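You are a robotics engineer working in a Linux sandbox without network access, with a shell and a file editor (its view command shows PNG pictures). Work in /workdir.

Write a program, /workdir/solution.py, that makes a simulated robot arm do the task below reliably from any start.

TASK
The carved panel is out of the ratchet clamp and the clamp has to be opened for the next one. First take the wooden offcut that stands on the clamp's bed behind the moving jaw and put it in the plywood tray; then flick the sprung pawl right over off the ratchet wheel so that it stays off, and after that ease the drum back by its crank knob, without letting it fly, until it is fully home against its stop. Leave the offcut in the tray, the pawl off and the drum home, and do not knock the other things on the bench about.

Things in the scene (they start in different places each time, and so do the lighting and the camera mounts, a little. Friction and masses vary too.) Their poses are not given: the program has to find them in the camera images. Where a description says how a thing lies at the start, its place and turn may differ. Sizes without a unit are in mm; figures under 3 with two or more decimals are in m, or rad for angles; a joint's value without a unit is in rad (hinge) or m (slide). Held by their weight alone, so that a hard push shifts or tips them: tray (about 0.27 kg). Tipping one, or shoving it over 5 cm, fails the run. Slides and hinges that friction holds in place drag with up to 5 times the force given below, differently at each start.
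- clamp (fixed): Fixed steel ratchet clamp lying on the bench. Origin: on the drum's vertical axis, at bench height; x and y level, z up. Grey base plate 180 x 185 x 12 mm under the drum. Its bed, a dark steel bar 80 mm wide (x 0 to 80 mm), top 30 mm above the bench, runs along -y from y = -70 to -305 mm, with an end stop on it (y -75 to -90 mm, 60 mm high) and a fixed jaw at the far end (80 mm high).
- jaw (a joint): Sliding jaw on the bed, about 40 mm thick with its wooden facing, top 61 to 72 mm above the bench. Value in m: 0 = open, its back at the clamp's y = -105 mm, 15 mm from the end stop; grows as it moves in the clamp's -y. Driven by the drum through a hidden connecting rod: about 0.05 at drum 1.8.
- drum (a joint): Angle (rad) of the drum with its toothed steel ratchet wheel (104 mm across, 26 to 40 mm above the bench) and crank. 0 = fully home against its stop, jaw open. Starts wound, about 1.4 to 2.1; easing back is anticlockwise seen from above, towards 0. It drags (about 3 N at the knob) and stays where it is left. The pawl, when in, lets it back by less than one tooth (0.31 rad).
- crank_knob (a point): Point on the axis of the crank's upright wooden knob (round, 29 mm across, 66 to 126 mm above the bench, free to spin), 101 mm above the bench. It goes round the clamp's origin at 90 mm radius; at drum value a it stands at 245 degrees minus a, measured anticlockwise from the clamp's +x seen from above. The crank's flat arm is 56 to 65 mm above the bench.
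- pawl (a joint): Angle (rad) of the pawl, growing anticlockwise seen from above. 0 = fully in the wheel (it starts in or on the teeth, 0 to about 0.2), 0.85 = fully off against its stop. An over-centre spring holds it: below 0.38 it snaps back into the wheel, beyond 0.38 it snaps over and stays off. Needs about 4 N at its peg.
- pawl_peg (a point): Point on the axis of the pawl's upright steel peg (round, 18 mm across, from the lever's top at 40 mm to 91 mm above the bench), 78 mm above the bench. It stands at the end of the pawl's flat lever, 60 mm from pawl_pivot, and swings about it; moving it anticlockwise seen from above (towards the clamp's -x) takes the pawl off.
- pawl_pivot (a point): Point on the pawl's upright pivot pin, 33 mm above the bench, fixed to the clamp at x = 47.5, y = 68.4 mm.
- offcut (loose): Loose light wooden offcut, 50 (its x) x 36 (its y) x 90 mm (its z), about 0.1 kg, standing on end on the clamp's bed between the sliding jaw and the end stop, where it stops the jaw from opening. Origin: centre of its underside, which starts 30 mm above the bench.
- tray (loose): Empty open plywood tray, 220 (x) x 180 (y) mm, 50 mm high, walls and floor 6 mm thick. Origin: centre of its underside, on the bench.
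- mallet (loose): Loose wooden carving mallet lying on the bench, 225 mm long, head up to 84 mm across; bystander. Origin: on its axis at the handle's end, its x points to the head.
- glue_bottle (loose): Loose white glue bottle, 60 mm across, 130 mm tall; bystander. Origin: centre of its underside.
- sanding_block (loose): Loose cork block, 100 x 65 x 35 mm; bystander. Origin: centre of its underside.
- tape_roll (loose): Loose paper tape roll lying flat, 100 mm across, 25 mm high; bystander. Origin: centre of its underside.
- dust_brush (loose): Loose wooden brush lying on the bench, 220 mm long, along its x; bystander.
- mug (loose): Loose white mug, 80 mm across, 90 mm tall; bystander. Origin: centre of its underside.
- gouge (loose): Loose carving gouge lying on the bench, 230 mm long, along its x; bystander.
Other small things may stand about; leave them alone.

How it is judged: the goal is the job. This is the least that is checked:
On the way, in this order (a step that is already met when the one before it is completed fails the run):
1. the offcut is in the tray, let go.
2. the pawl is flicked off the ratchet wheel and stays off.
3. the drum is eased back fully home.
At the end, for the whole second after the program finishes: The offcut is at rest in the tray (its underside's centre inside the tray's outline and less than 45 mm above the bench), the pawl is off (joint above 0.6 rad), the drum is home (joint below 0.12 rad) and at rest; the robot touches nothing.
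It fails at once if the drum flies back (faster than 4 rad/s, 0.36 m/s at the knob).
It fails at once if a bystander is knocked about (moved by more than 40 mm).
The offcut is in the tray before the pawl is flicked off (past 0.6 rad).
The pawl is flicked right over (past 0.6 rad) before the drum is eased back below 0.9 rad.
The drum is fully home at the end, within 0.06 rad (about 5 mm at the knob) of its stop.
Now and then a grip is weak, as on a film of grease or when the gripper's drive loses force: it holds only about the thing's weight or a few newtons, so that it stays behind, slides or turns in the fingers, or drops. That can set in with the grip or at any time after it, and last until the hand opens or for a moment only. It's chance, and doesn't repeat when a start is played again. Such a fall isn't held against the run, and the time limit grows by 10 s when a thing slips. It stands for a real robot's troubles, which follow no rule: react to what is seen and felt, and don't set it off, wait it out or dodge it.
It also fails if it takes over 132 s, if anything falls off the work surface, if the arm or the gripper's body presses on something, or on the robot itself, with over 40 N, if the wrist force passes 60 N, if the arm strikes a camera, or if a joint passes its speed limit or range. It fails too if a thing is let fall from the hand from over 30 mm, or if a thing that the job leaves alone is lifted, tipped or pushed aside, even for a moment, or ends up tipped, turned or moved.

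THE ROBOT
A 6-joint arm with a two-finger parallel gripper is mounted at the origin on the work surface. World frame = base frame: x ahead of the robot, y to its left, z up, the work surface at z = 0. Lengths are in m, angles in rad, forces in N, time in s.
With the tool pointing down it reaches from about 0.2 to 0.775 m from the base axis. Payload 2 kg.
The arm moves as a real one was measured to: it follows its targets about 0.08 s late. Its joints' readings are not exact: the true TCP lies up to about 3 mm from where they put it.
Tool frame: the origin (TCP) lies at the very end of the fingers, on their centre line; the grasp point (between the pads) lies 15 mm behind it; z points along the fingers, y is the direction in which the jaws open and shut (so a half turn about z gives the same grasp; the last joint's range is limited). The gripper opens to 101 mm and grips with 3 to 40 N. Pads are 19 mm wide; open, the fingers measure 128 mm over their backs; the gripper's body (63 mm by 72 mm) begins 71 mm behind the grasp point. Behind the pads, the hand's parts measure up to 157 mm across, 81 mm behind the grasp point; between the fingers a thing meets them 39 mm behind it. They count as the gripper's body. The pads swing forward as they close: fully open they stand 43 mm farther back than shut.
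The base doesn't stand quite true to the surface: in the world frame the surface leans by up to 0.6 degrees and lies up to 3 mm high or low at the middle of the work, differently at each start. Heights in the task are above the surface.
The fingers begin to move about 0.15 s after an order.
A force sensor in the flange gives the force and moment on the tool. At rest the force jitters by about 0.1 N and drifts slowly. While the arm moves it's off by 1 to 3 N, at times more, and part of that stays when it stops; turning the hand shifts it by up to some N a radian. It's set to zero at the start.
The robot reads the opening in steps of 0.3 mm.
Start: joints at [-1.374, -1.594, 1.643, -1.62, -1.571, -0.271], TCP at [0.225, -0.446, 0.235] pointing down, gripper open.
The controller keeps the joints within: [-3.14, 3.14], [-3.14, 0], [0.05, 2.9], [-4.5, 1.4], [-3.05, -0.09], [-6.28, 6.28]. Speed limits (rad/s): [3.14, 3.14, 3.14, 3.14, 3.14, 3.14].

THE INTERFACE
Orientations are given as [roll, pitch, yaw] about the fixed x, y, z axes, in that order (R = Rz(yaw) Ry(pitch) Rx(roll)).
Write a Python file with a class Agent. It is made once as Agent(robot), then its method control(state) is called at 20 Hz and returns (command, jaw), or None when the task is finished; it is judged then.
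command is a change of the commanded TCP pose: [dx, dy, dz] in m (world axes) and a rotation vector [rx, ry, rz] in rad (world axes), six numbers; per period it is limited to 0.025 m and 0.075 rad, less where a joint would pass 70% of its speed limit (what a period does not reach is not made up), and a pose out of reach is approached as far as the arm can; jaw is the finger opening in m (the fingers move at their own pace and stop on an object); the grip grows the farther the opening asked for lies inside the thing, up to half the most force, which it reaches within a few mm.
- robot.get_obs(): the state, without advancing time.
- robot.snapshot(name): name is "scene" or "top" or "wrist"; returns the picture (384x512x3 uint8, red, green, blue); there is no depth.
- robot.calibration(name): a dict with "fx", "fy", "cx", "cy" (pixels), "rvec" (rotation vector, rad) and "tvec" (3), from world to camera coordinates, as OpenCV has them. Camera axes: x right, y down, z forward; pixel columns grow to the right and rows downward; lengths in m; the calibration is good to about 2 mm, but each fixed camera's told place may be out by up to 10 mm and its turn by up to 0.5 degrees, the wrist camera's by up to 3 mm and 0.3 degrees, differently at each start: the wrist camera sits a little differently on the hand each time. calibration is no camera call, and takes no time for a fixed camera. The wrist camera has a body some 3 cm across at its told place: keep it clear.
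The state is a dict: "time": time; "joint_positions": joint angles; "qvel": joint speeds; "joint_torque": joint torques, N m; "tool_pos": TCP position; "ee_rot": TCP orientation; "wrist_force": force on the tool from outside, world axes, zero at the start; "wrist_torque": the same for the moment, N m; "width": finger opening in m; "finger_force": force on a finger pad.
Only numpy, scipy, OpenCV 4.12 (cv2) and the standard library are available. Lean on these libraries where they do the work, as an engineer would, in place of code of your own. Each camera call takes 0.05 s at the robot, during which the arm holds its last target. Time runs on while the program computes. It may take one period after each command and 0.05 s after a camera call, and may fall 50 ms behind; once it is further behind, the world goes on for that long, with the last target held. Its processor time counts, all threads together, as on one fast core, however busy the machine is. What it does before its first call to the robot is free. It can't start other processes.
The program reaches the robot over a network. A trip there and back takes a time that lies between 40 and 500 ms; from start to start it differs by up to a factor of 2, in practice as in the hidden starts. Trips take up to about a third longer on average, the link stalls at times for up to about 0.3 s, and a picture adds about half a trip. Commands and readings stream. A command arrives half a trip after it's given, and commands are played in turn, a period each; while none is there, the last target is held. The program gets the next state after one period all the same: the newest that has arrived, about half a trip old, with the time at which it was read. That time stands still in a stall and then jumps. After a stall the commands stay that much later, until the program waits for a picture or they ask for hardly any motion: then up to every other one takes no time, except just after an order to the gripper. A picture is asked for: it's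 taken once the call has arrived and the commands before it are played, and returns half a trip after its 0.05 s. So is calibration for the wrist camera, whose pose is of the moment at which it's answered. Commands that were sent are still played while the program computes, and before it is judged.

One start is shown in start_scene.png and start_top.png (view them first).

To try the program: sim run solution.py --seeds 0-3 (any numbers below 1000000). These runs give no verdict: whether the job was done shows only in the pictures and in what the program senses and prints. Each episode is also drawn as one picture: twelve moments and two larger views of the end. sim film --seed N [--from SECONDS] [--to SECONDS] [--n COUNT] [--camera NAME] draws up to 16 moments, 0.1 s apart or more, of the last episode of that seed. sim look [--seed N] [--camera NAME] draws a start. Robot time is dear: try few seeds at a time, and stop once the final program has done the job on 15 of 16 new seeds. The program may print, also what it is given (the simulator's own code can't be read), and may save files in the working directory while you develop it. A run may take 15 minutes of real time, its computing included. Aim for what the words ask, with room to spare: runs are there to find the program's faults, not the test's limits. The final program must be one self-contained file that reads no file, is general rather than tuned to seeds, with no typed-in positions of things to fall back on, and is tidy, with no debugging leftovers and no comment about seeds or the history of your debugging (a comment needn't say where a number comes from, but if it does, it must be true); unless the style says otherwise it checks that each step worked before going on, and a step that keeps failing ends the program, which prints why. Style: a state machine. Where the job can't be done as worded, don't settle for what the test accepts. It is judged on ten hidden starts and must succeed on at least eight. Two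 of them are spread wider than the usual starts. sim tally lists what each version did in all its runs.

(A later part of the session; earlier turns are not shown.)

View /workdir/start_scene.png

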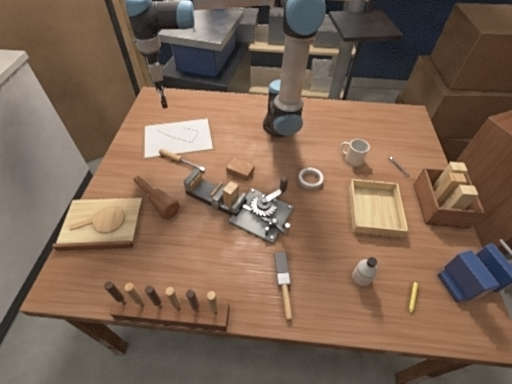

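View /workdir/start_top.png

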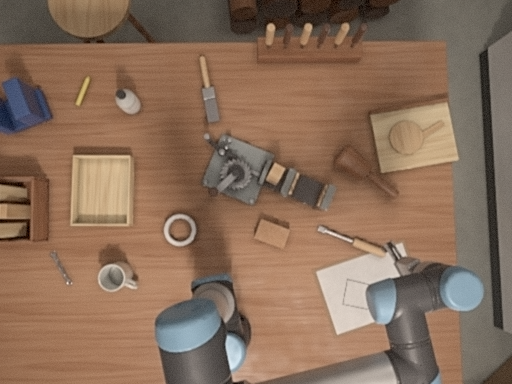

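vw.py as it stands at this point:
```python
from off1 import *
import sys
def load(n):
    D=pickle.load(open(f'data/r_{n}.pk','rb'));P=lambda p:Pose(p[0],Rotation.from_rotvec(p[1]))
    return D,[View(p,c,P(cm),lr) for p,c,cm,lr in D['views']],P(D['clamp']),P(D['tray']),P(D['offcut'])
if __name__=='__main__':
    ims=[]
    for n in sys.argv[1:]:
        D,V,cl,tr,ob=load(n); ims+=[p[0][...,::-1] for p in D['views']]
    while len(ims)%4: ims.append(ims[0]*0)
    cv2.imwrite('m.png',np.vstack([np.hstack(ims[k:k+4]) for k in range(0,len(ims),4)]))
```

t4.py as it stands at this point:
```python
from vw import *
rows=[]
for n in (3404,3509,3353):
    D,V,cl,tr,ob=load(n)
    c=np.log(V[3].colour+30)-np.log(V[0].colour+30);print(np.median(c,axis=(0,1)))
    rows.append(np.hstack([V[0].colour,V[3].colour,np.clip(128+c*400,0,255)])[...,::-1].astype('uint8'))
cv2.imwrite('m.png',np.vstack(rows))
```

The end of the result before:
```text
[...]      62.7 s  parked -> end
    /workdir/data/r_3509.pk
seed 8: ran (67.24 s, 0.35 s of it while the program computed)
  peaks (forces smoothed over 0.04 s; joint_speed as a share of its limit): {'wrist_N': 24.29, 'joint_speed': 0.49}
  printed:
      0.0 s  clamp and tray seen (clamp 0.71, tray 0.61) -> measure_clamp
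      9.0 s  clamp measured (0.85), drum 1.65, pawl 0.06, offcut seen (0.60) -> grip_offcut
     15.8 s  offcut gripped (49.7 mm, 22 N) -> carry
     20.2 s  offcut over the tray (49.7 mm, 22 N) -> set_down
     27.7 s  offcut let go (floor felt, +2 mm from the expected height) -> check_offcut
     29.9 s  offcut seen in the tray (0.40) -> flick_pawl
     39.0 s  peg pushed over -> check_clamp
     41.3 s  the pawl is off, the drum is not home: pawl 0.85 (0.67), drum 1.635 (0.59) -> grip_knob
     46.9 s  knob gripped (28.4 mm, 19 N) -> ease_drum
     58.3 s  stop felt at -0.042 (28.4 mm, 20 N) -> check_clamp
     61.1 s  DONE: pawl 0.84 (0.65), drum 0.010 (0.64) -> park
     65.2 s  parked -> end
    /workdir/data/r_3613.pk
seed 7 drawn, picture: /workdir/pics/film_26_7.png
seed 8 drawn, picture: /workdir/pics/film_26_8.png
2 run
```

```bash
cd /workdir; cat > t4.py <<'E'
from vw import *
rows=[]
for n in sys.argv[1:]:
    D,V,cl,tr,ob=load(n)
    c=np.log(V[-1].colour+30)-np.log(V[0].colour+30)
    rows.append(np.hstack([V[-1].colour,np.clip(128+c*400,0,255),V[-4].colour,V[-2].colour])[:310,:,::-1].astype('uint8'))
cv2.imwrite('m.png',np.vstack(rows))
E
python3 t4.py 3454 3627 3588 3509 3613; sim film --seed 7 --from 32 --to 37 --n 8 --camera wrist
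```

View /workdir/m.png

```text
picture: /workdir/pics/part_1_7.png
```

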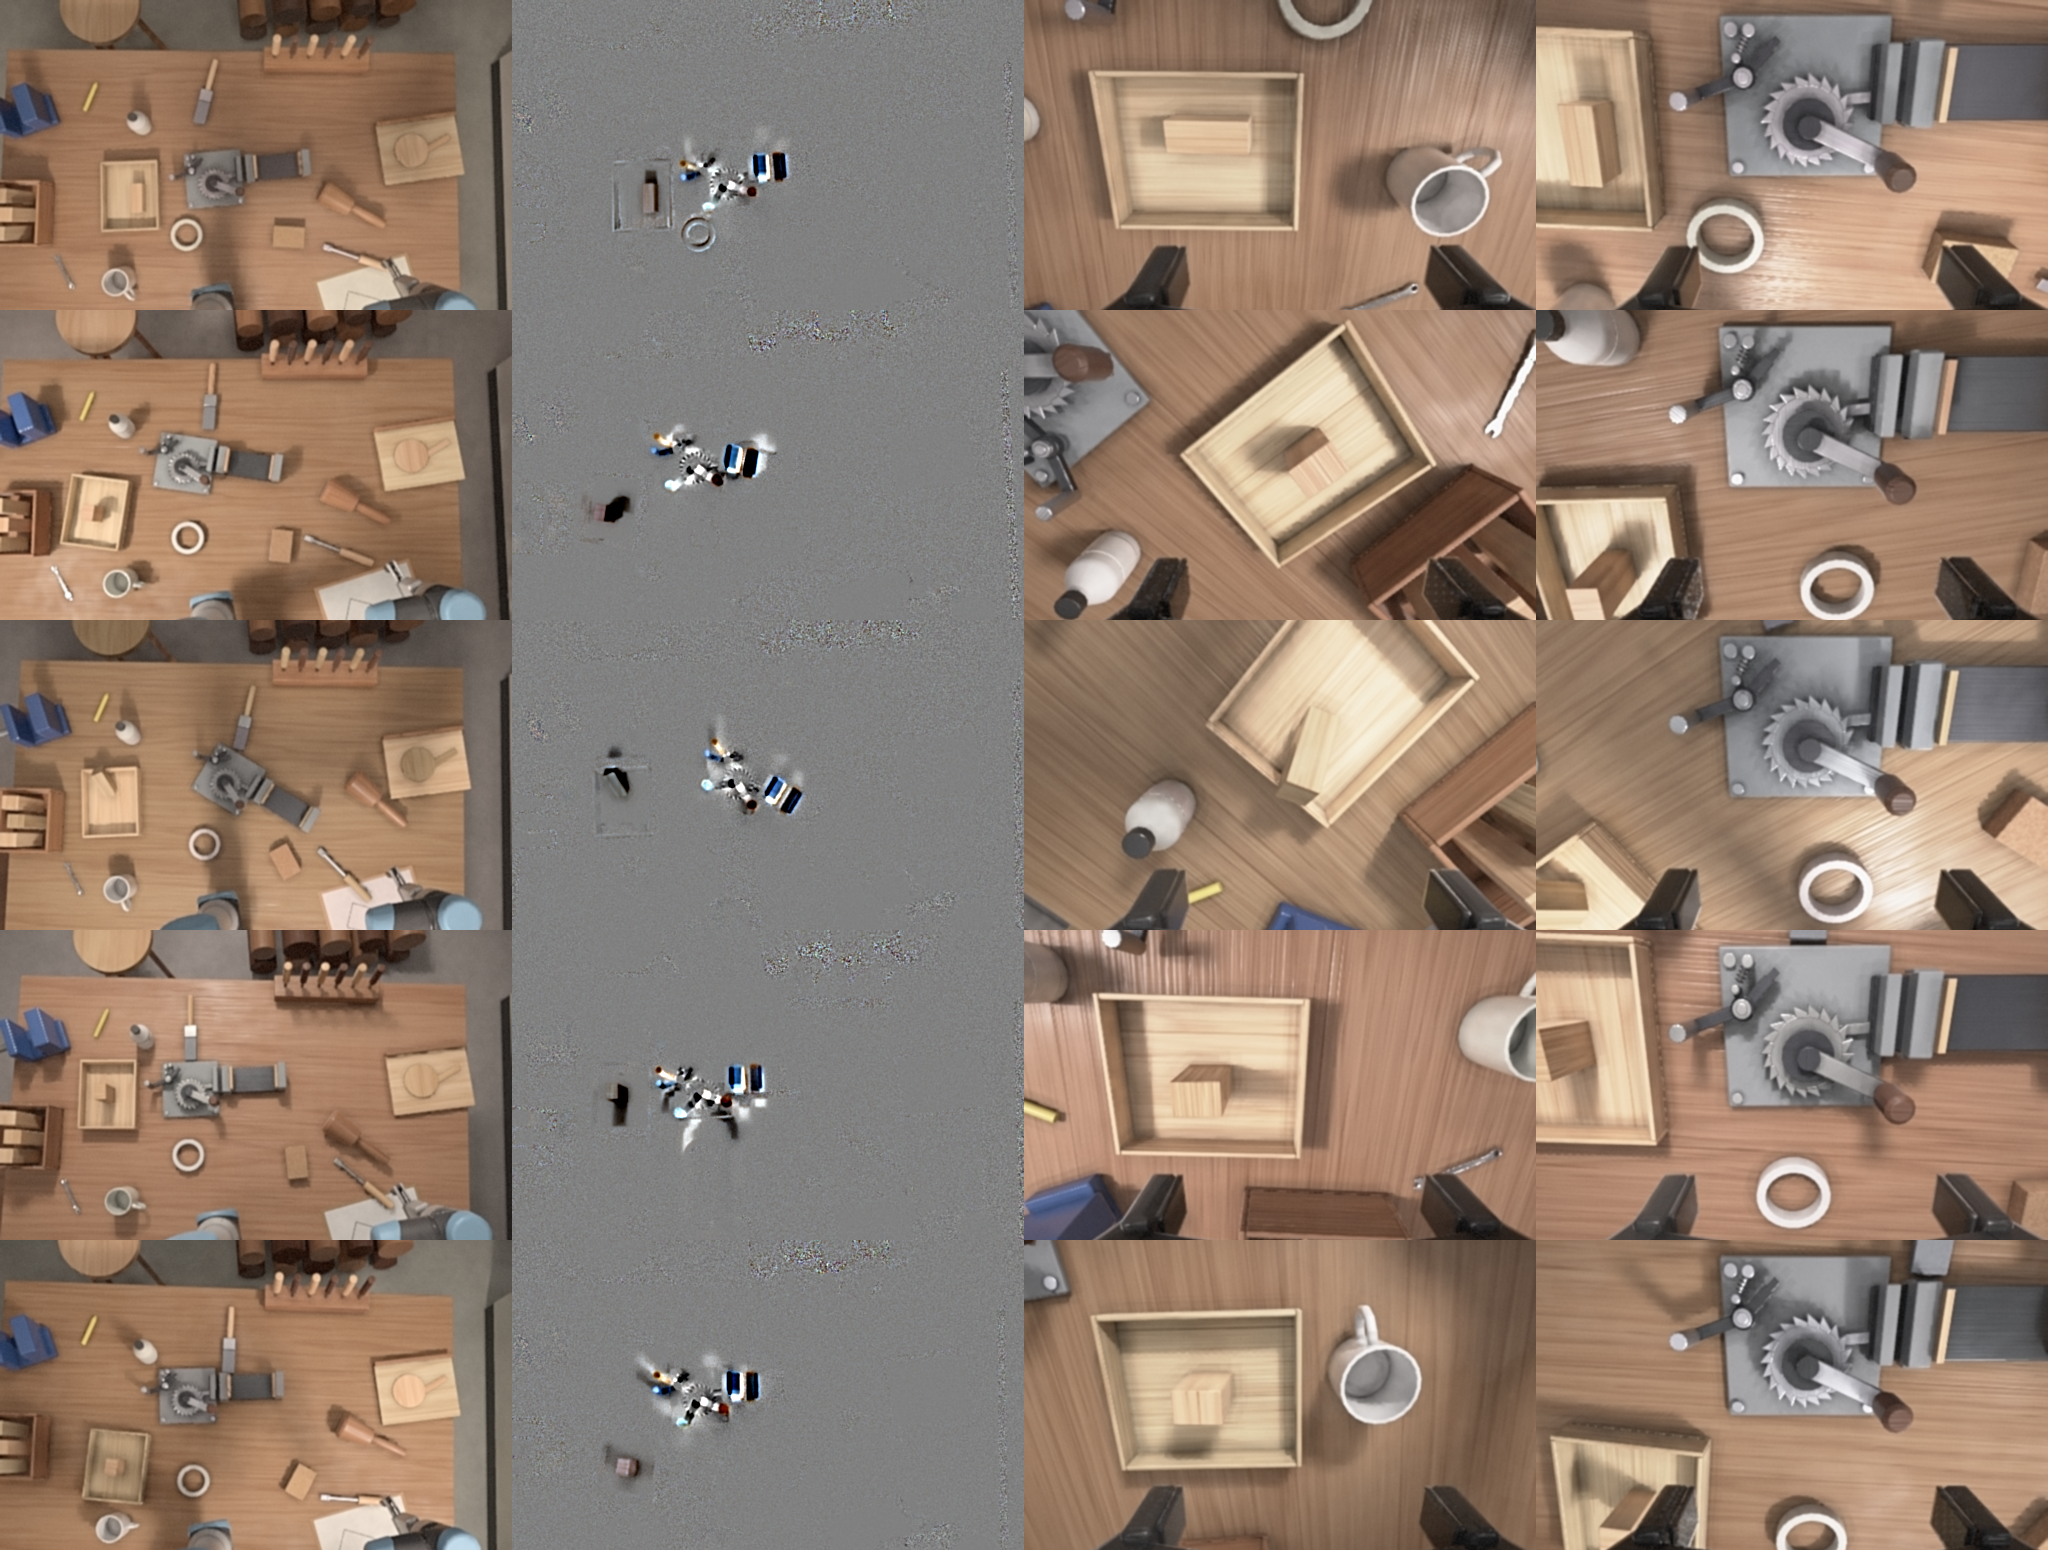

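```bash
cd /workdir; cat part_vision.py part_agent.py > solution.py; python3 - <<'E'
import re
s=open('solution.py').read()
s=re.sub(r'\n{4,}','\n\n\n',s); open('solution.py','w').write(s)
print(max(map(len,s.splitlines())))
E
python3 -m pyflakes solution.py; cat solution.py | head -430
```

```bash
cd /workdir; sed -n '431,$p' solution.py
```

```text
113
"""Open a ratchet clamp: offcut into the tray, pawl off the wheel, drum eased home.

The overhead camera finds the clamp and the tray roughly.  Two opposed wrist
pictures then fix the clamp's pose and the wrist camera's true mount, and the
offcut, pawl and crank are found by fitting their outlines.  A state machine
(see Agent) does the job with the tool pointing down and checks every step.
Units: m, rad, N, s.
"""
import itertools
from collections import Counter
from dataclasses import dataclass

import cv2
import numpy as np
from scipy.optimize import differential_evolution, least_squares
from scipy.spatial.transform import Rotation

# The clamp, in its own frame.  Rectangles are (x min, x max, y min, y max).
PLATE, PLATE_TOP = (-0.070, 0.110, -0.090, 0.095), 0.012
BED, BED_TOP = (0.0, 0.080, -0.305, -0.070), 0.030
CRANK_RADIUS, CRANK_TOP, CRANK_HALF_WIDTH = 0.090, 0.065, 0.010
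CRANK_HOME = np.radians(245)
KNOB_RADIUS, KNOB_TOP = 0.0145, 0.126
PIVOT, LEVER_LENGTH, LEVER_TOP = np.array([0.0475, 0.0684]), 0.060, 0.040
LEVER_IN = np.radians(60)  # the lever's direction at pawl value 0
PEG_RADIUS, PEG_TOP = 0.009, 0.091

OFFCUT_SIZE = np.array([0.050, 0.036, 0.090])
TRAY_HALF, TRAY_HEIGHT, TRAY_WALL = np.array([0.110, 0.090]), 0.050, 0.006

WORK_AREA = (0.05, 0.90, -0.75, 0.75)
HAND_ROW = 240  # the open hand hides the wrist picture below this row

PERIOD = 0.05
LOOK_HEIGHT, TRAVEL_HEIGHT = 0.26, 0.20
JAW_OPEN = 0.101
GRIP_DEPTH = 0.031  # how far the pads should reach down the offcut
GRIP_CLEARANCE = 0.026  # how much wider than a thing the fingers stand around it
GRIP_SQUEEZE = 0.012  # how much narrower than a thing they are asked to close
FIRM_GRIP = 10.0  # least pad force of a sound grip
MIN_SUPPORT = 0.3  # least edge support at which a fit is believed
PAWL_OFF, DRUM_HOME = 0.72, 0.035
MAX_VISITS = 5  # entries into one state before the program gives up


# ---------------------------------------------------------------- geometry

def about_z(angle):
    return Rotation.from_euler("z", angle)


def heading(angle):
    """Level unit vector(s) at the given angle(s)."""
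    return np.stack([np.cos(angle), np.sin(angle), np.zeros_like(angle)], axis=-1)


def nearest_turn(angle, reference, period=np.pi):
    """The angle, shifted by whole periods to lie nearest to the reference."""
    return angle + period * np.round((reference - angle) / period)


def in_rectangle(x, y, rectangle):
    return (x > rectangle[0]) & (x < rectangle[1]) & (y > rectangle[2]) & (y < rectangle[3])


def knob_point(drum, height):
    return CRANK_RADIUS * heading(CRANK_HOME - drum) + [0, 0, height]


def peg_point(pawl, height):
    return LEVER_LENGTH * heading(LEVER_IN + pawl) + [*PIVOT, height]


@dataclass
class Pose:
    position: np.ndarray
    rotation: Rotation

    @property
    def yaw(self):
        return self.rotation.as_euler("xyz")[2]

    def to_world(self, points):
        return np.asarray(points) @ self.rotation.as_matrix().T + self.position

    def to_local(self, points):
        return (np.asarray(points) - self.position) @ self.rotation.as_matrix()


# ------------------------------------------------------------------ pictures

def told_pose(calibration):
    """The camera's pose in the world, as its calibration has it."""
    rotation = Rotation.from_rotvec(np.ravel(calibration["rvec"])).inv()
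    return Pose(-rotation.apply(np.ravel(calibration["tvec"])), rotation)


def sample(image, pixels):
    """Bilinear samples of an image at pixels of any shape (..., 2)."""
    rows = pixels.reshape(-1, 2).astype(np.float32)
    count = len(rows)
    rows = np.pad(rows, ((0, -count % 1024), (0, 0))).reshape(-1, 1024, 2)
    values = cv2.remap(image, rows, None, cv2.INTER_LINEAR, borderMode=cv2.BORDER_REPLICATE)
    return values.reshape(-1, *image.shape[2:])[:count].reshape(pixels.shape[:-1] + image.shape[2:])


def structure_tensor(image):
    """Products (uu, uv, vv) of a colour image's slopes, summed over its channels."""
    du, dv = (cv2.Sobel(image, cv2.CV_32F, dx, 1 - dx, scale=1 / 8) for dx in (1, 0))
    return cv2.merge([np.sum(product, axis=2) for product in (du * du, du * dv, dv * dv)])


class View:
    """A picture, the pose of its camera, and the colour maps that the fits use."""

    def __init__(self, picture, calibration, camera, last_row=382):
        self.focal = np.array([calibration["fx"], calibration["fy"]])
        self.centre = np.array([calibration["cx"], calibration["cy"]])
        self.camera = camera
        self.clear_part = (1, picture.shape[1] - 2, 1, last_row)
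        self.colour = cv2.GaussianBlur(picture.astype(np.float32), (0, 0), 0.7)
        red, green, blue = cv2.split(self.colour)
        warmth = (red - blue) / (red + green + blue + 10)
        # 1 on grey things and 0 on wood; the bench fills most of any picture.
        self.steel = np.clip(1.25 - 1.5 * warmth / np.median(warmth), 0, 1)
        # Above 0 on wood that is yellower than the bench.
        hue = (green - blue) / np.maximum(red - blue, 5)
        self.yellow = (hue - np.median(hue[self.steel < 0.2])) * (self.steel < 0.7)
        level = np.log(self.colour + 30)
        self.structure = {False: structure_tensor(level),
                          True: structure_tensor(3 * cv2.GaussianBlur(level, (0, 0), 3))}

    def project(self, points, camera=None):
        x, y, z = (camera or self.camera).to_local(np.reshape(points, (-1, 3))).T
        pixels = np.column_stack([x / z * self.focal[0] + self.centre[0],
                                  y / z * self.focal[1] + self.centre[1]])
        return pixels.reshape(*np.shape(points)[:-1], 2)

    def plan(self, image, area, height, cell):
        """The image as it falls on a level rectangle, and the x and y of its cells."""
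        x, y = np.meshgrid(np.arange(area[0], area[1], cell), np.arange(area[2], area[3], cell))
        pixels = self.project(np.stack([x, y, np.full_like(x, height)], axis=-1))
        return sample(image, pixels) * self.sees(pixels), x, y

    def sees(self, pixels):
        return in_rectangle(pixels[..., 0], pixels[..., 1], self.clear_part)

    def normals(self, points, tangents):
        """Pixels of edge points, and the edges' unit normals in the picture."""
        pixels = self.project(points)
        along = self.project(points + 1e-3 * tangents) - pixels
        length = np.hypot(along[..., 0], along[..., 1]) + 1e-9
        return pixels, np.stack([-along[..., 1] / length, along[..., 0] / length], axis=-1)

    def edge_support(self, points, tangents, blurred=False):
        """How clearly (0 to 1) the picture shows an edge along each tangent."""
        pixels, normals = self.normals(points, tangents)
        uu, uv, vv = np.moveaxis(sample(self.structure[blurred], pixels), -1, 0)
        nu, nv = np.moveaxis(normals.astype(np.float32), -1, 0)
        across = nu * nu * uu + 2 * nu * nv * uv + nv * nv * vv
        strength = np.maximum(np.sqrt(abs(across)) - np.sqrt(abs(uu + vv - across)), 0)
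        return strength / (strength + 0.06) * self.sees(pixels)


def match_outline(view, image, height, outline, radius, area, yaws, cell):
    """Best place of a flat outline(x, y) in a plan of the image.

    Returns its pose and its score: the image's mean inside less its mean just outside.
    """
    reach = int(radius / cell)
    plan, _, _ = view.plan(image, area + reach * cell * np.array([-1, 1, -1, 1]), height, cell)
    u, v = np.meshgrid(*[np.arange(-reach, reach + 1) * cell] * 2)
    matches = []
    for yaw in yaws:
        c, s = np.cos(yaw), np.sin(yaw)
        inside = outline(c * u + s * v, c * v - s * u).astype(np.float32)
        around = (cv2.dilate(inside, None, iterations=round(0.015 / cell)) > 0) & (inside == 0)
        template = np.float32(inside / inside.sum() - around / around.sum())
        _, score, _, (i, j) = cv2.minMaxLoc(cv2.matchTemplate(plan, template, cv2.TM_CCORR))
        matches.append((score, area[0] + i * cell, area[2] + j * cell, yaw))
    score, x, y, yaw = max(matches)
    return Pose(np.array([x, y, 0.0]), about_z(yaw)), score


# ------------------------------------------------------------ clamp and tray

def find_clamp(view, near=None):
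    """Rough pose of the clamp's grey outline, anywhere or close to an earlier estimate."""
    middle = np.array([0.02, -0.10, 0.0])

    def outline(x, y):
        x, y = x + middle[0], y + middle[1]
        return in_rectangle(x, y, PLATE) + 2.5 * (in_rectangle(x, y, BED) & (y < -0.15))

    if near is None:
        search = WORK_AREA, np.radians(np.arange(-180, 180, 5)), 0.006
    else:
        x, y, _ = near.to_world(middle)
        search = ((x - 0.05, x + 0.05, y - 0.05, y + 0.05),
                  near.yaw + np.radians(np.arange(-12, 13, 1.5)), 0.003)
    pose, score = match_outline(view, view.steel, 0.018, outline, 0.24, *search)
    return Pose(pose.to_world(-middle), pose.rotation), score


def find_tray(view):
    """Pose of the tray, from its rim: a thin bright line of wood."""
    def rim(x, y):
        return abs(np.maximum(abs(x) - TRAY_HALF[0], abs(y) - TRAY_HALF[1]) + TRAY_WALL / 2) < 0.004

    ridge = cv2.morphologyEx(np.log(view.colour[..., 1] + 10), cv2.MORPH_TOPHAT, np.ones((5, 5)))
    lines = np.clip(ridge / 0.12, 0, 1) * (view.steel < 0.6) * np.clip(view.yellow / 0.04 + 0.9, 0, 1)
    return match_outline(view, lines, TRAY_HEIGHT, rim, 0.165, WORK_AREA,
                         np.radians(np.arange(-90, 90, 3)), 0.004)


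def clamp_edges():
    """Points and tangents on the clamp's top edges that have steel on the left, bench on the right."""
    x0, x1, y0, y1 = PLATE
    runs = [((x1, y0), (x1, y1), PLATE_TOP), ((x1, y1), (x0, y1), PLATE_TOP),
            ((x0, y1), (x0, y0), PLATE_TOP), ((x0, y0), (BED[0], y0), PLATE_TOP),
            ((BED[0], -0.20), (BED[0], -0.27), BED_TOP), ((BED[1], -0.27), (BED[1], -0.20), BED_TOP)]
    points, tangents = [], []
    for start, end, height in runs:
        start, end = np.array([*start, height]), np.array([*end, height])
        length = np.linalg.norm(end - start)
        for share in np.arange(0.006, length - 0.004, 0.005) / length:
            points.append(start + share * (end - start))
            tangents.append((end - start) / length)
    return np.array(points), np.array(tangents)


def nudged(pose, change):
    """The pose after a shift and a turn (six numbers) along its own axes."""
    return Pose(pose.to_world(change[:3]), pose.rotation * Rotation.from_rotvec(change[3:]))


def fit_clamp(views, rough):
    """Fit the clamp's pose and the wrist camera's mount error to the steel's edges.

    Returns the pose, the mount error, and the share of edge points that agree.
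    """
    points, tangents = clamp_edges()
    spread = np.array([0.05, 0.05, 0.003, 0.2] + [0.002] * 3 + [0.004] * 3)
    change = np.zeros(10)  # of the clamp's x, y, z and yaw, then of the mount

    def clamp_pose(change):
        # The bench's lean is too slight to be told from these pictures: the clamp is taken as level.
        return nudged(rough, np.r_[change[:3], 0, 0, change[3]])

    def predicted(change, view):
        return view.project(clamp_pose(change).to_world(points), nudged(view.camera, change[4:]))

    def misfit(change):
        return np.concatenate([np.sum((predicted(change, view) - edge) * normals, axis=1)[good]
                               for view, edge, normals, good in found])

    for reach in (16, 8, 4):
        offsets = np.arange(-reach, reach + 0.1, 0.25)
        found = []
        for view in views:
            clamp = clamp_pose(change)
            _, normals = view.normals(clamp.to_world(points), clamp.rotation.apply(tangents))
            # Where the camera sees the side face too, the steel does not end at the top edge.
            outline = np.cross(clamp.to_local(view.camera.position) - points, tangents)[:, 2] < 0.03
            pixels = predicted(change, view)
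            across = pixels[:, None] + offsets[:, None] * normals[:, None]
            fall = (sample(view.steel, across - 1.5 * normals[:, None])
                    - sample(view.steel, across + 1.5 * normals[:, None]))
            edge = across[np.arange(len(points)), fall.argmax(axis=1)]
            found.append((view, edge, normals, outline & (fall.max(axis=1) > 0.5) & view.sees(edge)))
        change = least_squares(lambda c: np.r_[misfit(c), c / spread], change, x_scale=spread,
                               loss="cauchy", f_scale=reach / 4).x
    agreement = np.sum(abs(misfit(change)) < 1.5) / (len(points) * len(views))
    return clamp_pose(change), change[4:], agreement


def circle_edges(centres, radius, count=24):
    angles = np.linspace(0, 2 * np.pi, count, endpoint=False)
    points = centres[:, None] + radius * heading(angles)
    return points, np.broadcast_to(heading(angles + np.pi / 2), points.shape)


def bar_edges(root, angles, half_width, start, end):
    along, side = heading(angles)[:, None], heading(angles + np.pi / 2)[:, None]
    axis = root + np.linspace(start, end, 12)[:, None] * along
    points = np.concatenate([axis + half_width * side, axis - half_width * side], axis=1)
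    return points, np.broadcast_to(along, points.shape)


def best_angle(views, clamp, angles, outlines):
    """The joint angle whose outlines the views support best, and that support."""
    turn = clamp.rotation.as_matrix().T
    support = np.mean([view.edge_support(clamp.to_world(points), tangents @ turn).mean(axis=1)
                       for view in views for points, tangents in outlines], axis=0)
    return angles[support.argmax()], support.max()


def read_drum(views, clamp):
    angles = np.arange(-0.2, 2.6, 0.005)
    return best_angle(views, clamp, angles, [
        bar_edges([0, 0, CRANK_TOP], CRANK_HOME - angles, CRANK_HALF_WIDTH, 0.018, 0.070),
        circle_edges(knob_point(angles, KNOB_TOP - 0.010), KNOB_RADIUS)])


def read_pawl(views, clamp):
    angles = np.arange(-0.15, 1.0, 0.005)
    return best_angle(views, clamp, angles, [
        bar_edges([*PIVOT, LEVER_TOP], LEVER_IN + angles, 0.006, 0.016, 0.048),
        circle_edges(peg_point(angles, PEG_TOP), PEG_RADIUS)])


# -------------------------------------------------------------------- offcut

def box_edges():
    """The offcut's twelve edges: middles, half lengths as vectors, and the normals of their two faces."""
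    axes, half = np.eye(3), OFFCUT_SIZE / 2
    rows = []
    for along, a, b in itertools.product(range(3), (-1, 1), (-1, 1)):
        one, other = np.delete(axes, along, axis=0)
        rows.append(((a * one + b * other) * half, axes[along] * half, a * one, b * other))
    return np.array(rows).transpose(1, 0, 2)


def box_support(views, centres, rotations, blurred):
    """How well the views show the offcut's visible edges, for each of many poses.

    A geometric mean over the edges, so that wood grain along a few of them does not pass for a box.
    """
    arms, halves, *faces = box_edges()[:, None] @ rotations.as_matrix().transpose(0, 2, 1)
    middles = centres[:, None] + arms
    shares = np.linspace(-0.8, 0.8, 3 if blurred else 6)[:, None]
    total = 0
    for view in views:
        sight = view.camera.position - middles
        visible = np.any([np.sum(sight * face, axis=-1) > 0 for face in faces], axis=0)
        points = middles[visible][:, None] + shares * halves[visible][:, None]
        wood = 1 - sample(view.steel, view.project((middles - 0.25 * arms)[visible]))
        support = np.zeros(visible.shape)
        support[visible] = wood * view.edge_support(points, halves[visible][:, None], blurred).mean(axis=1)
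        # Upper edges count most: the lower ones are often hidden or in shadow.
        weight = visible * np.where(arms[..., 2] > 0.012, 1.0, 0.4)
        total = total + np.average(np.log(support + 0.1), weights=weight, axis=1)
    return np.exp(total / len(views)) - 0.1


def fit_offcut(views, guess, spans, blurred=False):
    """Best pose of the offcut's centre within spans (x, y, z, turns about x, y, z) of a guess."""
    def poses(changes):
        return (guess.position + changes[:, :3],
                Rotation.from_euler("xyz", changes[:, 3:]) * guess.rotation)

    best = differential_evolution(
        lambda changes: -box_support(views, *poses(changes.T), blurred), [(-s, s) for s in spans],
        popsize=40 if blurred else 20, maxiter=50, tol=0.005, rng=0, polish=False,
        vectorized=True, updating="deferred")
    centres, rotations = poses(best.x[None])
    return Pose(centres[0], rotations[0]), -best.fun


def levelled(pose):
    """The pose, tilted so that its most nearly vertical axis is vertical."""
    axes = pose.rotation.as_matrix().T
    axis = axes[abs(axes[:, 2]).argmax()]
    tilt, _ = Rotation.align_vectors([0, 0, np.sign(axis[2])], axis)
    return Pose(pose.position, tilt * pose.rotation)


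def refit_flat(views, pose):
    return fit_offcut(views, levelled(pose), [0.012, 0.012, 0.012, 0.01, 0.01, 0.25])


def find_offcut(views, place):
    """Pose of an offcut that has fallen near a place, whichever way up it lies."""
    flat, leaning = [], []
    for side_up, yaw in itertools.product(([0, 0], [90, 0], [0, 90]), (0, 90)):
        guess = Pose(np.array([place[0], place[1], 0.060]),
                     Rotation.from_euler("xyz", [*side_up, yaw], degrees=True))
        rough, _ = fit_offcut(views, guess, [0.045, 0.045, 0.047, 0.7, 0.7, 0.95], blurred=True)
        flat.append(refit_flat(views, rough))
        leaning.append(fit_offcut(views, rough, [0.010] * 3 + [0.25] * 3))
    flat, leaning = (max(fits, key=lambda fit: fit[1]) for fits in (flat, leaning))
    leaning = fit_offcut(views, leaning[0], [0.004] * 3 + [0.1] * 3)
    return flat if flat[1] > 0.9 * leaning[1] else leaning


def likely_places(before, after, start):
    """Places to look for the offcut, best first, by what has changed between two overhead pictures."""
    ratio = np.log(after.colour + 30) - np.log(before.colour + 30)
    change = np.clip(np.linalg.norm(ratio, axis=2) / 0.12 - 0.5, 0, 1)
    # Its new shadow only darkens, and the end of its old shadow brings no new edges.
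    not_shadow = np.where(ratio.max(axis=2) < 0, 0.3 * change, change)
    old, new = (np.sqrt(view.structure[False][..., ::2].sum(axis=2)) for view in (before, after))
    new_edges = np.clip((new - old) / 0.04 - 0.4, 0, 1)
    likeness = cv2.GaussianBlur(not_shadow, (0, 0), 5) * cv2.GaussianBlur(new_edges, (0, 0), 10)
    scores, x, y = before.plan(likeness, WORK_AREA, 0.04, 0.004)
    places = [start]
    for _ in range(2):
        scores *= np.hypot(x - places[-1][0], y - places[-1][1]) > 0.05
        places.append(np.array([x.flat[scores.argmax()], y.flat[scores.argmax()], 0.0]))
    vacated = sample(cv2.blur(change, (7, 7)), before.project(start + [0, 0, 0.03])) > 0.6
    return [places[1], start, places[2]] if vacated else places


def offcut_corners(pose):
    return pose.to_world(np.array(list(itertools.product((-0.5, 0.5), repeat=3))) * OFFCUT_SIZE)


def lies_in_tray(offcut, tray):
    corners = tray.to_local(offcut_corners(offcut))
    return np.all(abs(corners[:, :2]) < TRAY_HALF + 0.008) and corners[:, 2].min() < 0.02


# -------------------------------------------------------------------- grasps

@dataclass
class Grasp:
    position: np.ndarray  # of the TCP
    yaw: float
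    width: float
    depth: float  # how far the pads reach down the offcut


def pad_setback(opening):
    """How far the pads' ends stand behind the TCP at an opening."""
    link = 0.055
    return link - np.sqrt(link ** 2 - (opening / 2 + 0.0032) ** 2)


def opening_around(width):
    return min(width + GRIP_CLEARANCE, JAW_OPEN)
```

```text


def obstacle_heights(points, clamp, tray, drum, pawl):
    """Height above the bench of the clamp or the tray under each point."""
    x, y, _ = clamp.to_local(points).T
    jaw_back = -0.105 - 0.028 * drum
    blocks = [(PLATE, 0.020), (BED, BED_TOP), ((0, 0.08, -0.090, -0.075), 0.060),
              ((-0.005, 0.085, jaw_back - 0.045, jaw_back), 0.072), ((0, 0.08, -0.305, -0.265), 0.080),
              ((0.035, 0.100, 0.0, 0.130), 0.050)]
    posts = [((0, 0), 0.052, 0.050), (peg_point(pawl, 0), PEG_RADIUS, PEG_TOP),
             (knob_point(drum, 0), KNOB_RADIUS, KNOB_TOP)]
    posts += [(share * knob_point(drum, 0), 0.013, 0.070) for share in np.linspace(0, 1, 8)]
    heights = [top * in_rectangle(x, y, block) for block, top in blocks]
    heights += [top * (np.hypot(x - at[0], y - at[1]) < radius) for at, radius, top in posts]
    outside = np.max(abs(tray.to_local(points)[:, :2]) - TRAY_HALF, axis=1)
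    heights += [TRAY_WALL * (outside < 0), TRAY_HEIGHT * (abs(outside + TRAY_WALL / 2) < 0.009)]
    return np.max(heights, axis=0)


def hand_underside(width):
    """Points under the hand as it closes on a width, as heights above the pads' ends."""
    x, y = (grid.ravel() for grid in np.mgrid[-0.036:0.037:0.004, -0.08:0.081:0.004])
    reach = opening_around(width) / 2
    pads = (abs(x) < 0.013) & (abs(y) > width / 2) & (abs(y) < reach + 0.016)
    links = (abs(x) < 0.021) & (abs(y) < reach + 0.036)
    return np.column_stack([x, y, np.select([pads, links], [0, 0.032], 0.080 - pad_setback(width))])


def plan_grasp(offcut, clamp, tray, drum, pawl):
    """The grip from above, across one of the offcut's sides, that is squarest and deepest."""
    axes = offcut.rotation.as_matrix().T
    top = offcut.position[2] + np.min(OFFCUT_SIZE / 2 / np.maximum(abs(axes[:, 2]), 1e-6))
    options = []
    for side, shift in itertools.product(range(3), (0, -0.01, 0.01, -0.02, 0.02)):
        width, slope = OFFCUT_SIZE[side], abs(axes[side, 2])
        if slope > 0.75 or (shift and (side == 2 or abs(axes[2, 2]) > 0.7)):
            continue
        yaw = nearest_turn(np.arctan2(axes[side, 1], axes[side, 0]) - np.pi / 2, -np.pi / 2)
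        hand = Pose(offcut.position * [1, 1, 0] + shift * heading(yaw), about_z(yaw))
        underside = hand.to_world(hand_underside(width))
        lowest = np.max(obstacle_heights(underside, clamp, tray, drum, pawl) - underside[:, 2])
        depth = min(GRIP_DEPTH, 0.044 - pad_setback(width))  # keeps the palm off the offcut
        pad_end = max(top - depth, clamp.position[2] + lowest + 0.008)
        grasp = Grasp(hand.position + [0, 0, pad_end - pad_setback(width)], yaw, width, top - pad_end)
        options.append((grasp.depth - 0.04 * slope - 0.2 * abs(shift) - 0.002 * side, grasp))
    return max(options, key=lambda option: option[0])[1]


# ------------------------------------------------------------- state machine

class Agent:
    """Each state is a generator that yields commands and returns (next state, reason).

    survey -> measure_clamp -> grip_offcut -> carry -> set_down -> check_offcut
           -> flick_pawl -> check_clamp -> grip_knob -> ease_drum -> check_clamp -> end

    A lost offcut leads to search_offcut.  check_clamp leads back to whichever of
    the pawl and the drum is not where it should be.
    """

    def __init__(self, robot):
        self.robot = robot
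        self.obs = None
        self.goal = None  # commanded x, y, z and yaw of the tool
        self.jaw = JAW_OPEN
        self.parking = None  # the start pose, clear of the overhead camera's view
        self.wrist_calibration = self.mount = None
        self.overhead = None  # the overhead picture at the start
        self.overhead_error = np.zeros(3)
        self.clamp = self.tray = self.offcut = None
        self.offcut_start = self.grasp = self.hang = None
        self.drum = self.pawl = None
        self.floor_felt = self.stop_felt = False
        self.free_force = None  # the wrist force just before the knob is gripped
        self.visits = Counter()
        self.activity = self.survey()

    def control(self, state):
        self.obs = state
        if self.goal is None:
            self.goal = np.r_[state["tool_pos"], state["ee_rot"][2]]
            self.parking = self.goal
        while self.activity is not None:
            try:
                return next(self.activity), self.jaw
            except StopIteration as finished:
                self.enter(*finished.value)
        return None

    def enter(self, state, reason):
        self.visits[state] += 1
        if self.visits[state] > MAX_VISITS:
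            state, reason = None, f"FAILED: {state.__name__} was tried {MAX_VISITS} times; {reason}"
        print(f"{self.obs['time']:5.1f} s  {reason} -> {state.__name__ if state else 'end'}")
        self.activity = state() if state else None

    # ---- states

    def survey(self):
        yield from self.settle()
        self.wrist_calibration = self.robot.calibration("wrist")
        camera, tool = told_pose(self.wrist_calibration), self.tool()
        self.mount = Pose(tool.to_local(camera.position), tool.rotation.inv() * camera.rotation)
        self.overhead = self.overhead_view()
        clamp, _ = find_clamp(self.overhead)
        self.clamp, clamp_score = find_clamp(self.overhead, near=clamp)
        self.tray, tray_score = find_tray(self.overhead)
        scores = f"(clamp {clamp_score:.2f}, tray {tray_score:.2f})"
        if clamp_score < 0.3 or tray_score < 0.18:
            return self.survey, f"clamp or tray not seen from above {scores}"
        return self.measure_clamp, f"clamp and tray seen {scores}"

    def measure_clamp(self):
        first = yield from self.look(self.clamp.to_world([-0.008, -0.03, 0]), self.clamp.yaw)
        rough, _ = find_clamp(first, near=self.clamp)
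        second = yield from self.look(rough.to_world([0, -0.03, 0]), rough.yaw - np.pi)
        views = [first, second]
        clamp, mount_error, agreement = fit_clamp(views, rough)
        if agreement < 0.45:
            return self.measure_clamp, f"the clamp's outline does not fit ({agreement:.2f})"
        self.overhead_error = (self.clamp.position - clamp.position) * [1, 1, 0]
        self.tray.position -= self.overhead_error
        self.tray.position[2] = clamp.position[2]
        self.clamp, self.mount = clamp, nudged(self.mount, mount_error)
        for view in views:
            view.camera = nudged(view.camera, mount_error)
        self.drum, _ = read_drum(views, clamp)
        self.pawl, _ = read_pawl(views, clamp)
        gap = Pose(clamp.to_world([0.04, -0.12, BED_TOP + OFFCUT_SIZE[2] / 2]), clamp.rotation)
        self.offcut, support = fit_offcut(views, gap, [0.025, 0.025, 0.002, 0.01, 0.01, 0.5])
        self.offcut_start = self.offcut.position
        if support < MIN_SUPPORT:
            return self.search_offcut, f"no offcut seen on the bed ({support:.2f})"
        return self.grip_offcut, (f"clamp measured ({agreement:.2f}), drum {self.drum:.2f}, "
                                  f"pawl {self.pawl:.2f}, offcut seen ({support:.2f})")

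    def grip_offcut(self):
        self.grasp = grasp = plan_grasp(self.offcut, self.clamp, self.tray, self.drum, self.pawl)
        if grasp.depth < 0.008:
            return None, "FAILED: the offcut lies where the fingers cannot reach it"
        self.jaw = opening_around(grasp.width)
        if (yield from self.descend(grasp.position, grasp.yaw)):
            return self.search_offcut, "the hand met something on its way to the offcut"
        for _ in range(3):
            yield from self.set_jaw(grasp.width - GRIP_SQUEEZE)
            if not self.holds(grasp.width):
                break
            if self.obs["finger_force"] > FIRM_GRIP:
                self.hang = grasp.position[2] - offcut_corners(self.offcut)[:, 2].min()
                return self.carry, f"offcut gripped ({self.grip_report()})"
            print(f"{self.obs['time']:5.1f} s  weak grip ({self.grip_report()}), gripping again")
            yield from self.set_jaw(opening_around(grasp.width))
        return self.search_offcut, f"no sound grip on the offcut ({self.grip_report()})"

    def carry(self):
        def lost():
            return not self.holds(self.grasp.width)

        x, y, _ = self.tray.position
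        height = KNOB_TOP + 0.03 + self.hang
        yaw = nearest_turn(self.tray.yaw - np.pi / 2, self.goal[3])
        yield from self.move([*self.goal[:2], height], speed=0.2, stop=lost)
        yield from self.move([x, y, height], yaw, stop=lost)
        yield from self.move([x, y, self.resting_height() + 0.025], speed=0.2, stop=lost)
        yield from self.settle()
        if lost():
            return self.search_offcut, "the offcut slipped out of the fingers"
        return self.set_down, f"offcut over the tray ({self.grip_report()})"

    def set_down(self):
        pressed = self.force_guard(4.0, [0, 0, 1])

        def landed():
            return pressed() or not self.holds(self.grasp.width)

        # It may hang lower than it was gripped, so the whole way down is felt for.
        yield from self.creep_down(self.resting_height() + 0.007, 0.0022, landed)
        yield from self.creep_down(self.resting_height() - 0.012, 0.0012, landed)
        self.floor_felt = pressed() and self.holds(self.grasp.width)
        yield self.step(np.r_[self.goal[:2], self.obs["tool_pos"][2], self.goal[3]])
        hand = Pose(self.goal[:3], about_z(self.goal[3] - self.grasp.yaw))
        self.offcut = Pose(hand.to_world(self.offcut.position - self.grasp.position),
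                           hand.rotation * self.offcut.rotation)
        report = (f"{'floor felt' if self.floor_felt else 'no floor felt'}, "
                  f"{1000 * (self.goal[2] - self.resting_height()):+.0f} mm from the expected height")
        yield from self.set_jaw(opening_around(self.grasp.width))
        return self.check_offcut, f"offcut let go ({report})"

    def check_offcut(self):
        # Seen from straight above it hardly differs from the tray's floor; its sides do.
        yaw = self.goal[3]
        inward = heading(nearest_turn(yaw + np.pi / 2, np.arctan2(-self.goal[1], -self.goal[0])))
        view = yield from self.look(self.offcut.position + 0.09 * inward + 0.02 * heading(yaw), yaw)
        offcut, support = refit_flat([view], self.offcut)
        needed = 0.7 * MIN_SUPPORT if self.floor_felt else MIN_SUPPORT
        if support < needed or not lies_in_tray(offcut, self.tray):
            return self.search_offcut, f"the offcut is not where it was let go ({support:.2f})"
        return self.flick_pawl, f"offcut seen in the tray ({support:.2f})"

    def search_offcut(self):
        if self.grasp is not None and self.jaw < self.grasp.width:
            yield from self.set_jaw(opening_around(self.grasp.width))
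        yield from self.rise()
        self.jaw = JAW_OPEN
        yield from self.move(self.parking[:3], self.parking[3])
        yield from self.settle()
        # Each search looks from other sides than the one before.
        yaw = np.pi / 4 * (self.visits[self.search_offcut] % 3 - 1)
        for place in likely_places(self.overhead, self.overhead_view(), self.offcut_start + self.overhead_error):
            place = place - self.overhead_error
            views = [(yield from self.look(place, yaw)), (yield from self.look(place, yaw - 0.75 * np.pi))]
            offcut, support = find_offcut(views, place)
            if support > MIN_SUPPORT:
                break
        else:
            return self.search_offcut, "offcut not found"
        self.offcut = offcut
        if lies_in_tray(offcut, self.tray):
            return self.flick_pawl, f"offcut found in the tray ({support:.2f})"
        return self.grip_offcut, f"offcut found at {offcut.position.round(3)} ({support:.2f})"

    def flick_pawl(self):
        """Push the peg well past the spring's dead centre with the side of the shut fingers."""
        direction = LEVER_IN + 0.3 + np.pi / 2

        def behind_peg(pawl, gap):
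            touching = PEG_RADIUS + 0.0095
            return self.clamp.to_world(peg_point(pawl, PEG_TOP - 0.02) - (touching + gap) * heading(direction))

        yield from self.rise()
        self.jaw = 0.0
        if (yield from self.descend(behind_peg(self.pawl, 0.007), self.clamp.yaw + direction - np.pi)):
            return self.check_clamp, "the fingers met something on their way to the peg"
        blocked = yield from self.move(behind_peg(0.65, 0), speed=0.025, stop=self.force_guard(20))
        yield from self.settle()
        return self.check_clamp, "the peg would not move" if blocked else "peg pushed over"

    def check_clamp(self):
        view = yield from self.look(self.clamp.to_world([-0.015, 0.01, 0]), self.clamp.yaw)
        drum, drum_support = read_drum([view], self.clamp)
        pawl, pawl_support = read_pawl([view], self.clamp)
        seen = f"pawl {pawl:.2f} ({pawl_support:.2f}), drum {drum:.3f} ({drum_support:.2f})"
        if min(drum_support, pawl_support) < MIN_SUPPORT:
            return self.check_clamp, f"pawl or crank not seen clearly: {seen}"
        self.drum, self.pawl = drum, pawl
        if pawl < PAWL_OFF:
            return self.flick_pawl, f"the pawl is not off: {seen}"
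        if drum > DRUM_HOME or not self.stop_felt:
            return self.grip_knob, f"the pawl is off, the drum is not home: {seen}"
        return None, f"DONE: {seen}"

    def grip_knob(self):
        hand = self.hand_on_knob(self.drum)
        self.jaw = opening_around(2 * KNOB_RADIUS)
        if (yield from self.descend(hand[:3], hand[3])):
            return self.check_clamp, "the hand met something on its way to the knob"
        self.free_force = np.array(self.obs["wrist_force"])
        yield from self.set_jaw(2 * KNOB_RADIUS - GRIP_SQUEEZE)
        if not self.holds(2 * KNOB_RADIUS):
            report = self.grip_report()
            yield from self.set_jaw(opening_around(2 * KNOB_RADIUS))
            return self.check_clamp, f"the knob is not in the fingers ({report})"
        return self.ease_drum, f"knob gripped ({self.grip_report()})"

    def ease_drum(self):
        """Lead the knob round to just short of home, then inch on until the stop is felt."""
        def lost():
            return not self.holds(2 * KNOB_RADIUS)

        def yielding_hand(drum):
            """The hand's pose on the arc, giving way slowly to radial and vertical force."""
            hand = self.hand_on_knob(drum)
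            across = np.array([heading(hand[3]), [0, 0, 1]])
            force = across @ (self.obs["wrist_force"] - self.free_force)
            give[:] = np.clip(give + 6e-5 * PERIOD * (force - np.clip(force, -4, 4)), -0.005, 0.005)
            return hand + np.r_[give @ across, 0]

        give = np.zeros(2)
        start, nearly_home = self.drum, min(self.drum, 0.04)
        jammed = self.force_guard(38)
        interrupted = yield from self.follow(
            lambda share: yielding_hand(start + share * (nearly_home - start)),
            0.5 + (start - nearly_home) / 0.3, stop=lambda: lost() or jammed())
        self.stop_felt, outcome = False, "the crank jammed"
        if not interrupted:
            yield from self.settle(tolerance=0.0025)
            at_stop = self.force_guard(5, self.clamp.rotation.apply(heading(CRANK_HOME - np.pi / 2)))
            for drum in np.arange(nearly_home, -0.12, -0.02 * PERIOD):
                if at_stop() or lost():
                    break
                yield self.step(yielding_hand(drum))
            self.stop_felt = at_stop()
            outcome = f"stop felt at {drum:.3f}" if self.stop_felt else "no stop felt"
        outcome = f"{'the knob slipped' if lost() else outcome} ({self.grip_report()})"
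        yield from self.set_jaw(opening_around(2 * KNOB_RADIUS))
        return self.check_clamp, outcome

    # ---- places

    def resting_height(self):
        """The TCP's height when the held offcut rests on the tray's floor."""
        return self.tray.position[2] + TRAY_WALL + self.hang

    def hand_on_knob(self, drum):
        """Tool pose on the knob, one finger ahead of it and one behind, the camera inward."""
        return np.r_[self.clamp.to_world(knob_point(drum, KNOB_TOP - 0.038)),
                     self.clamp.yaw + CRANK_HOME - drum - np.pi]

    # ---- sensing

    def tool(self):
        return Pose(np.array(self.obs["tool_pos"]), Rotation.from_euler("xyz", self.obs["ee_rot"]))

    def holds(self, width):
        return abs(self.obs["width"] - width) < 0.007

    def grip_report(self):
        return f"{1000 * self.obs['width']:.1f} mm, {self.obs['finger_force']:.0f} N"

    def force_guard(self, limit, direction=None):
        """A test of whether the wrist force has since changed by the limit (along a direction)."""
        rest = np.array(self.obs["wrist_force"])

        def exceeded():
            change = self.obs["wrist_force"] - rest
            return (np.linalg.norm(change) if direction is None else change @ direction) > limit

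        return exceeded

    def overhead_view(self):
        calibration = self.robot.calibration("top")
        return View(self.robot.snapshot("top"), calibration, told_pose(calibration))

    def look(self, point, yaw):
        """Take a wrist picture from above a point, with the fingers open and out of the way."""
        yield from self.rise()
        self.jaw = JAW_OPEN
        yield from self.move([point[0], point[1], LOOK_HEIGHT], yaw)
        yield from self.settle()
        tool = self.tool()
        camera = Pose(tool.to_world(self.mount.position), tool.rotation * self.mount.rotation)
        return View(self.robot.snapshot("wrist"), self.wrist_calibration, camera, HAND_ROW)

    # ---- motion

    def step(self, goal):
        change, self.goal = goal - self.goal, goal
        return np.r_[change[:3], 0, 0, change[3]]

    def follow(self, path, seconds, stop=None):
        """Run along path(0 to 1), starting and ending smoothly.  Returns whether stop() ended it."""
        for phase in np.linspace(0, np.pi, int(seconds / PERIOD) + 2)[1:]:
            if stop and stop():
                return True
            yield self.step(path((1 - np.cos(phase)) / 2))
        return False

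    def move(self, position, yaw=None, speed=0.35, stop=None):
        """Move in a straight line, at no more than the speed."""
        start = self.goal
        change = np.r_[position, start[3] if yaw is None else yaw] - start
        seconds = np.pi / 2 * max(np.linalg.norm(change[:3]) / speed, abs(change[3]) / 1.4, 0.2)
        return (yield from self.follow(lambda share: start + share * change, seconds, stop))

    def rise(self):
        if self.goal[2] < TRAVEL_HEIGHT - 0.001:
            yield from self.move([*self.goal[:2], TRAVEL_HEIGHT], speed=0.2)

    def descend(self, position, yaw):
        """Come down on a place from above.  Returns whether something was in the way."""
        yield from self.rise()
        yield from self.move([position[0], position[1], TRAVEL_HEIGHT], yaw)
        yield from self.settle()
        bumped = self.force_guard(10)
        yield from self.move(position + [0, 0, 0.04], speed=0.15, stop=bumped)
        yield from self.move(position, speed=0.04, stop=bumped)
        yield from self.settle(stop=bumped)
        if not bumped():
            return False
        yield from self.rise()
        return True

    def creep_down(self, height, lead, stop):
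        """Lower the tool, never more than the lead below its last reported height.

        The arm is stiff and the reports come late: the lead bounds the force of a contact.
        """
        deadline = self.obs["time"] + 12
        while not stop() and self.obs["tool_pos"][2] > height + lead and self.obs["time"] < deadline:
            lowered = np.clip(self.obs["tool_pos"][2] - lead, self.goal[2] - lead / 4, self.goal[2])
            yield self.step(np.r_[self.goal[:2], lowered, self.goal[3]])

    def settle(self, tolerance=0.0005, stop=None):
        """Wait until the arm is reported at rest at its goal."""
        deadline = self.obs["time"] + 2
        while self.obs["time"] < deadline and not (stop and stop()):
            yield np.zeros(6)
            turn = nearest_turn(self.obs["ee_rot"][2] - self.goal[3], 0, 2 * np.pi)
            if (np.linalg.norm(self.obs["tool_pos"] - self.goal[:3]) < tolerance and abs(turn) < 0.01
                    and np.max(np.abs(self.obs["qvel"])) < 0.01):
                return

    def set_jaw(self, opening):
        """Order an opening and wait until the fingers have moved and come to rest."""
        self.jaw = opening
        first = last = self.obs["width"]
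        ordered = changed = self.obs["time"]
        while self.obs["time"] - changed < 0.25 or (last == first and self.obs["time"] - ordered < 2):
            yield np.zeros(6)
            if abs(self.obs["width"] - last) > 0.001:
                last, changed = self.obs["width"], self.obs["time"]
```

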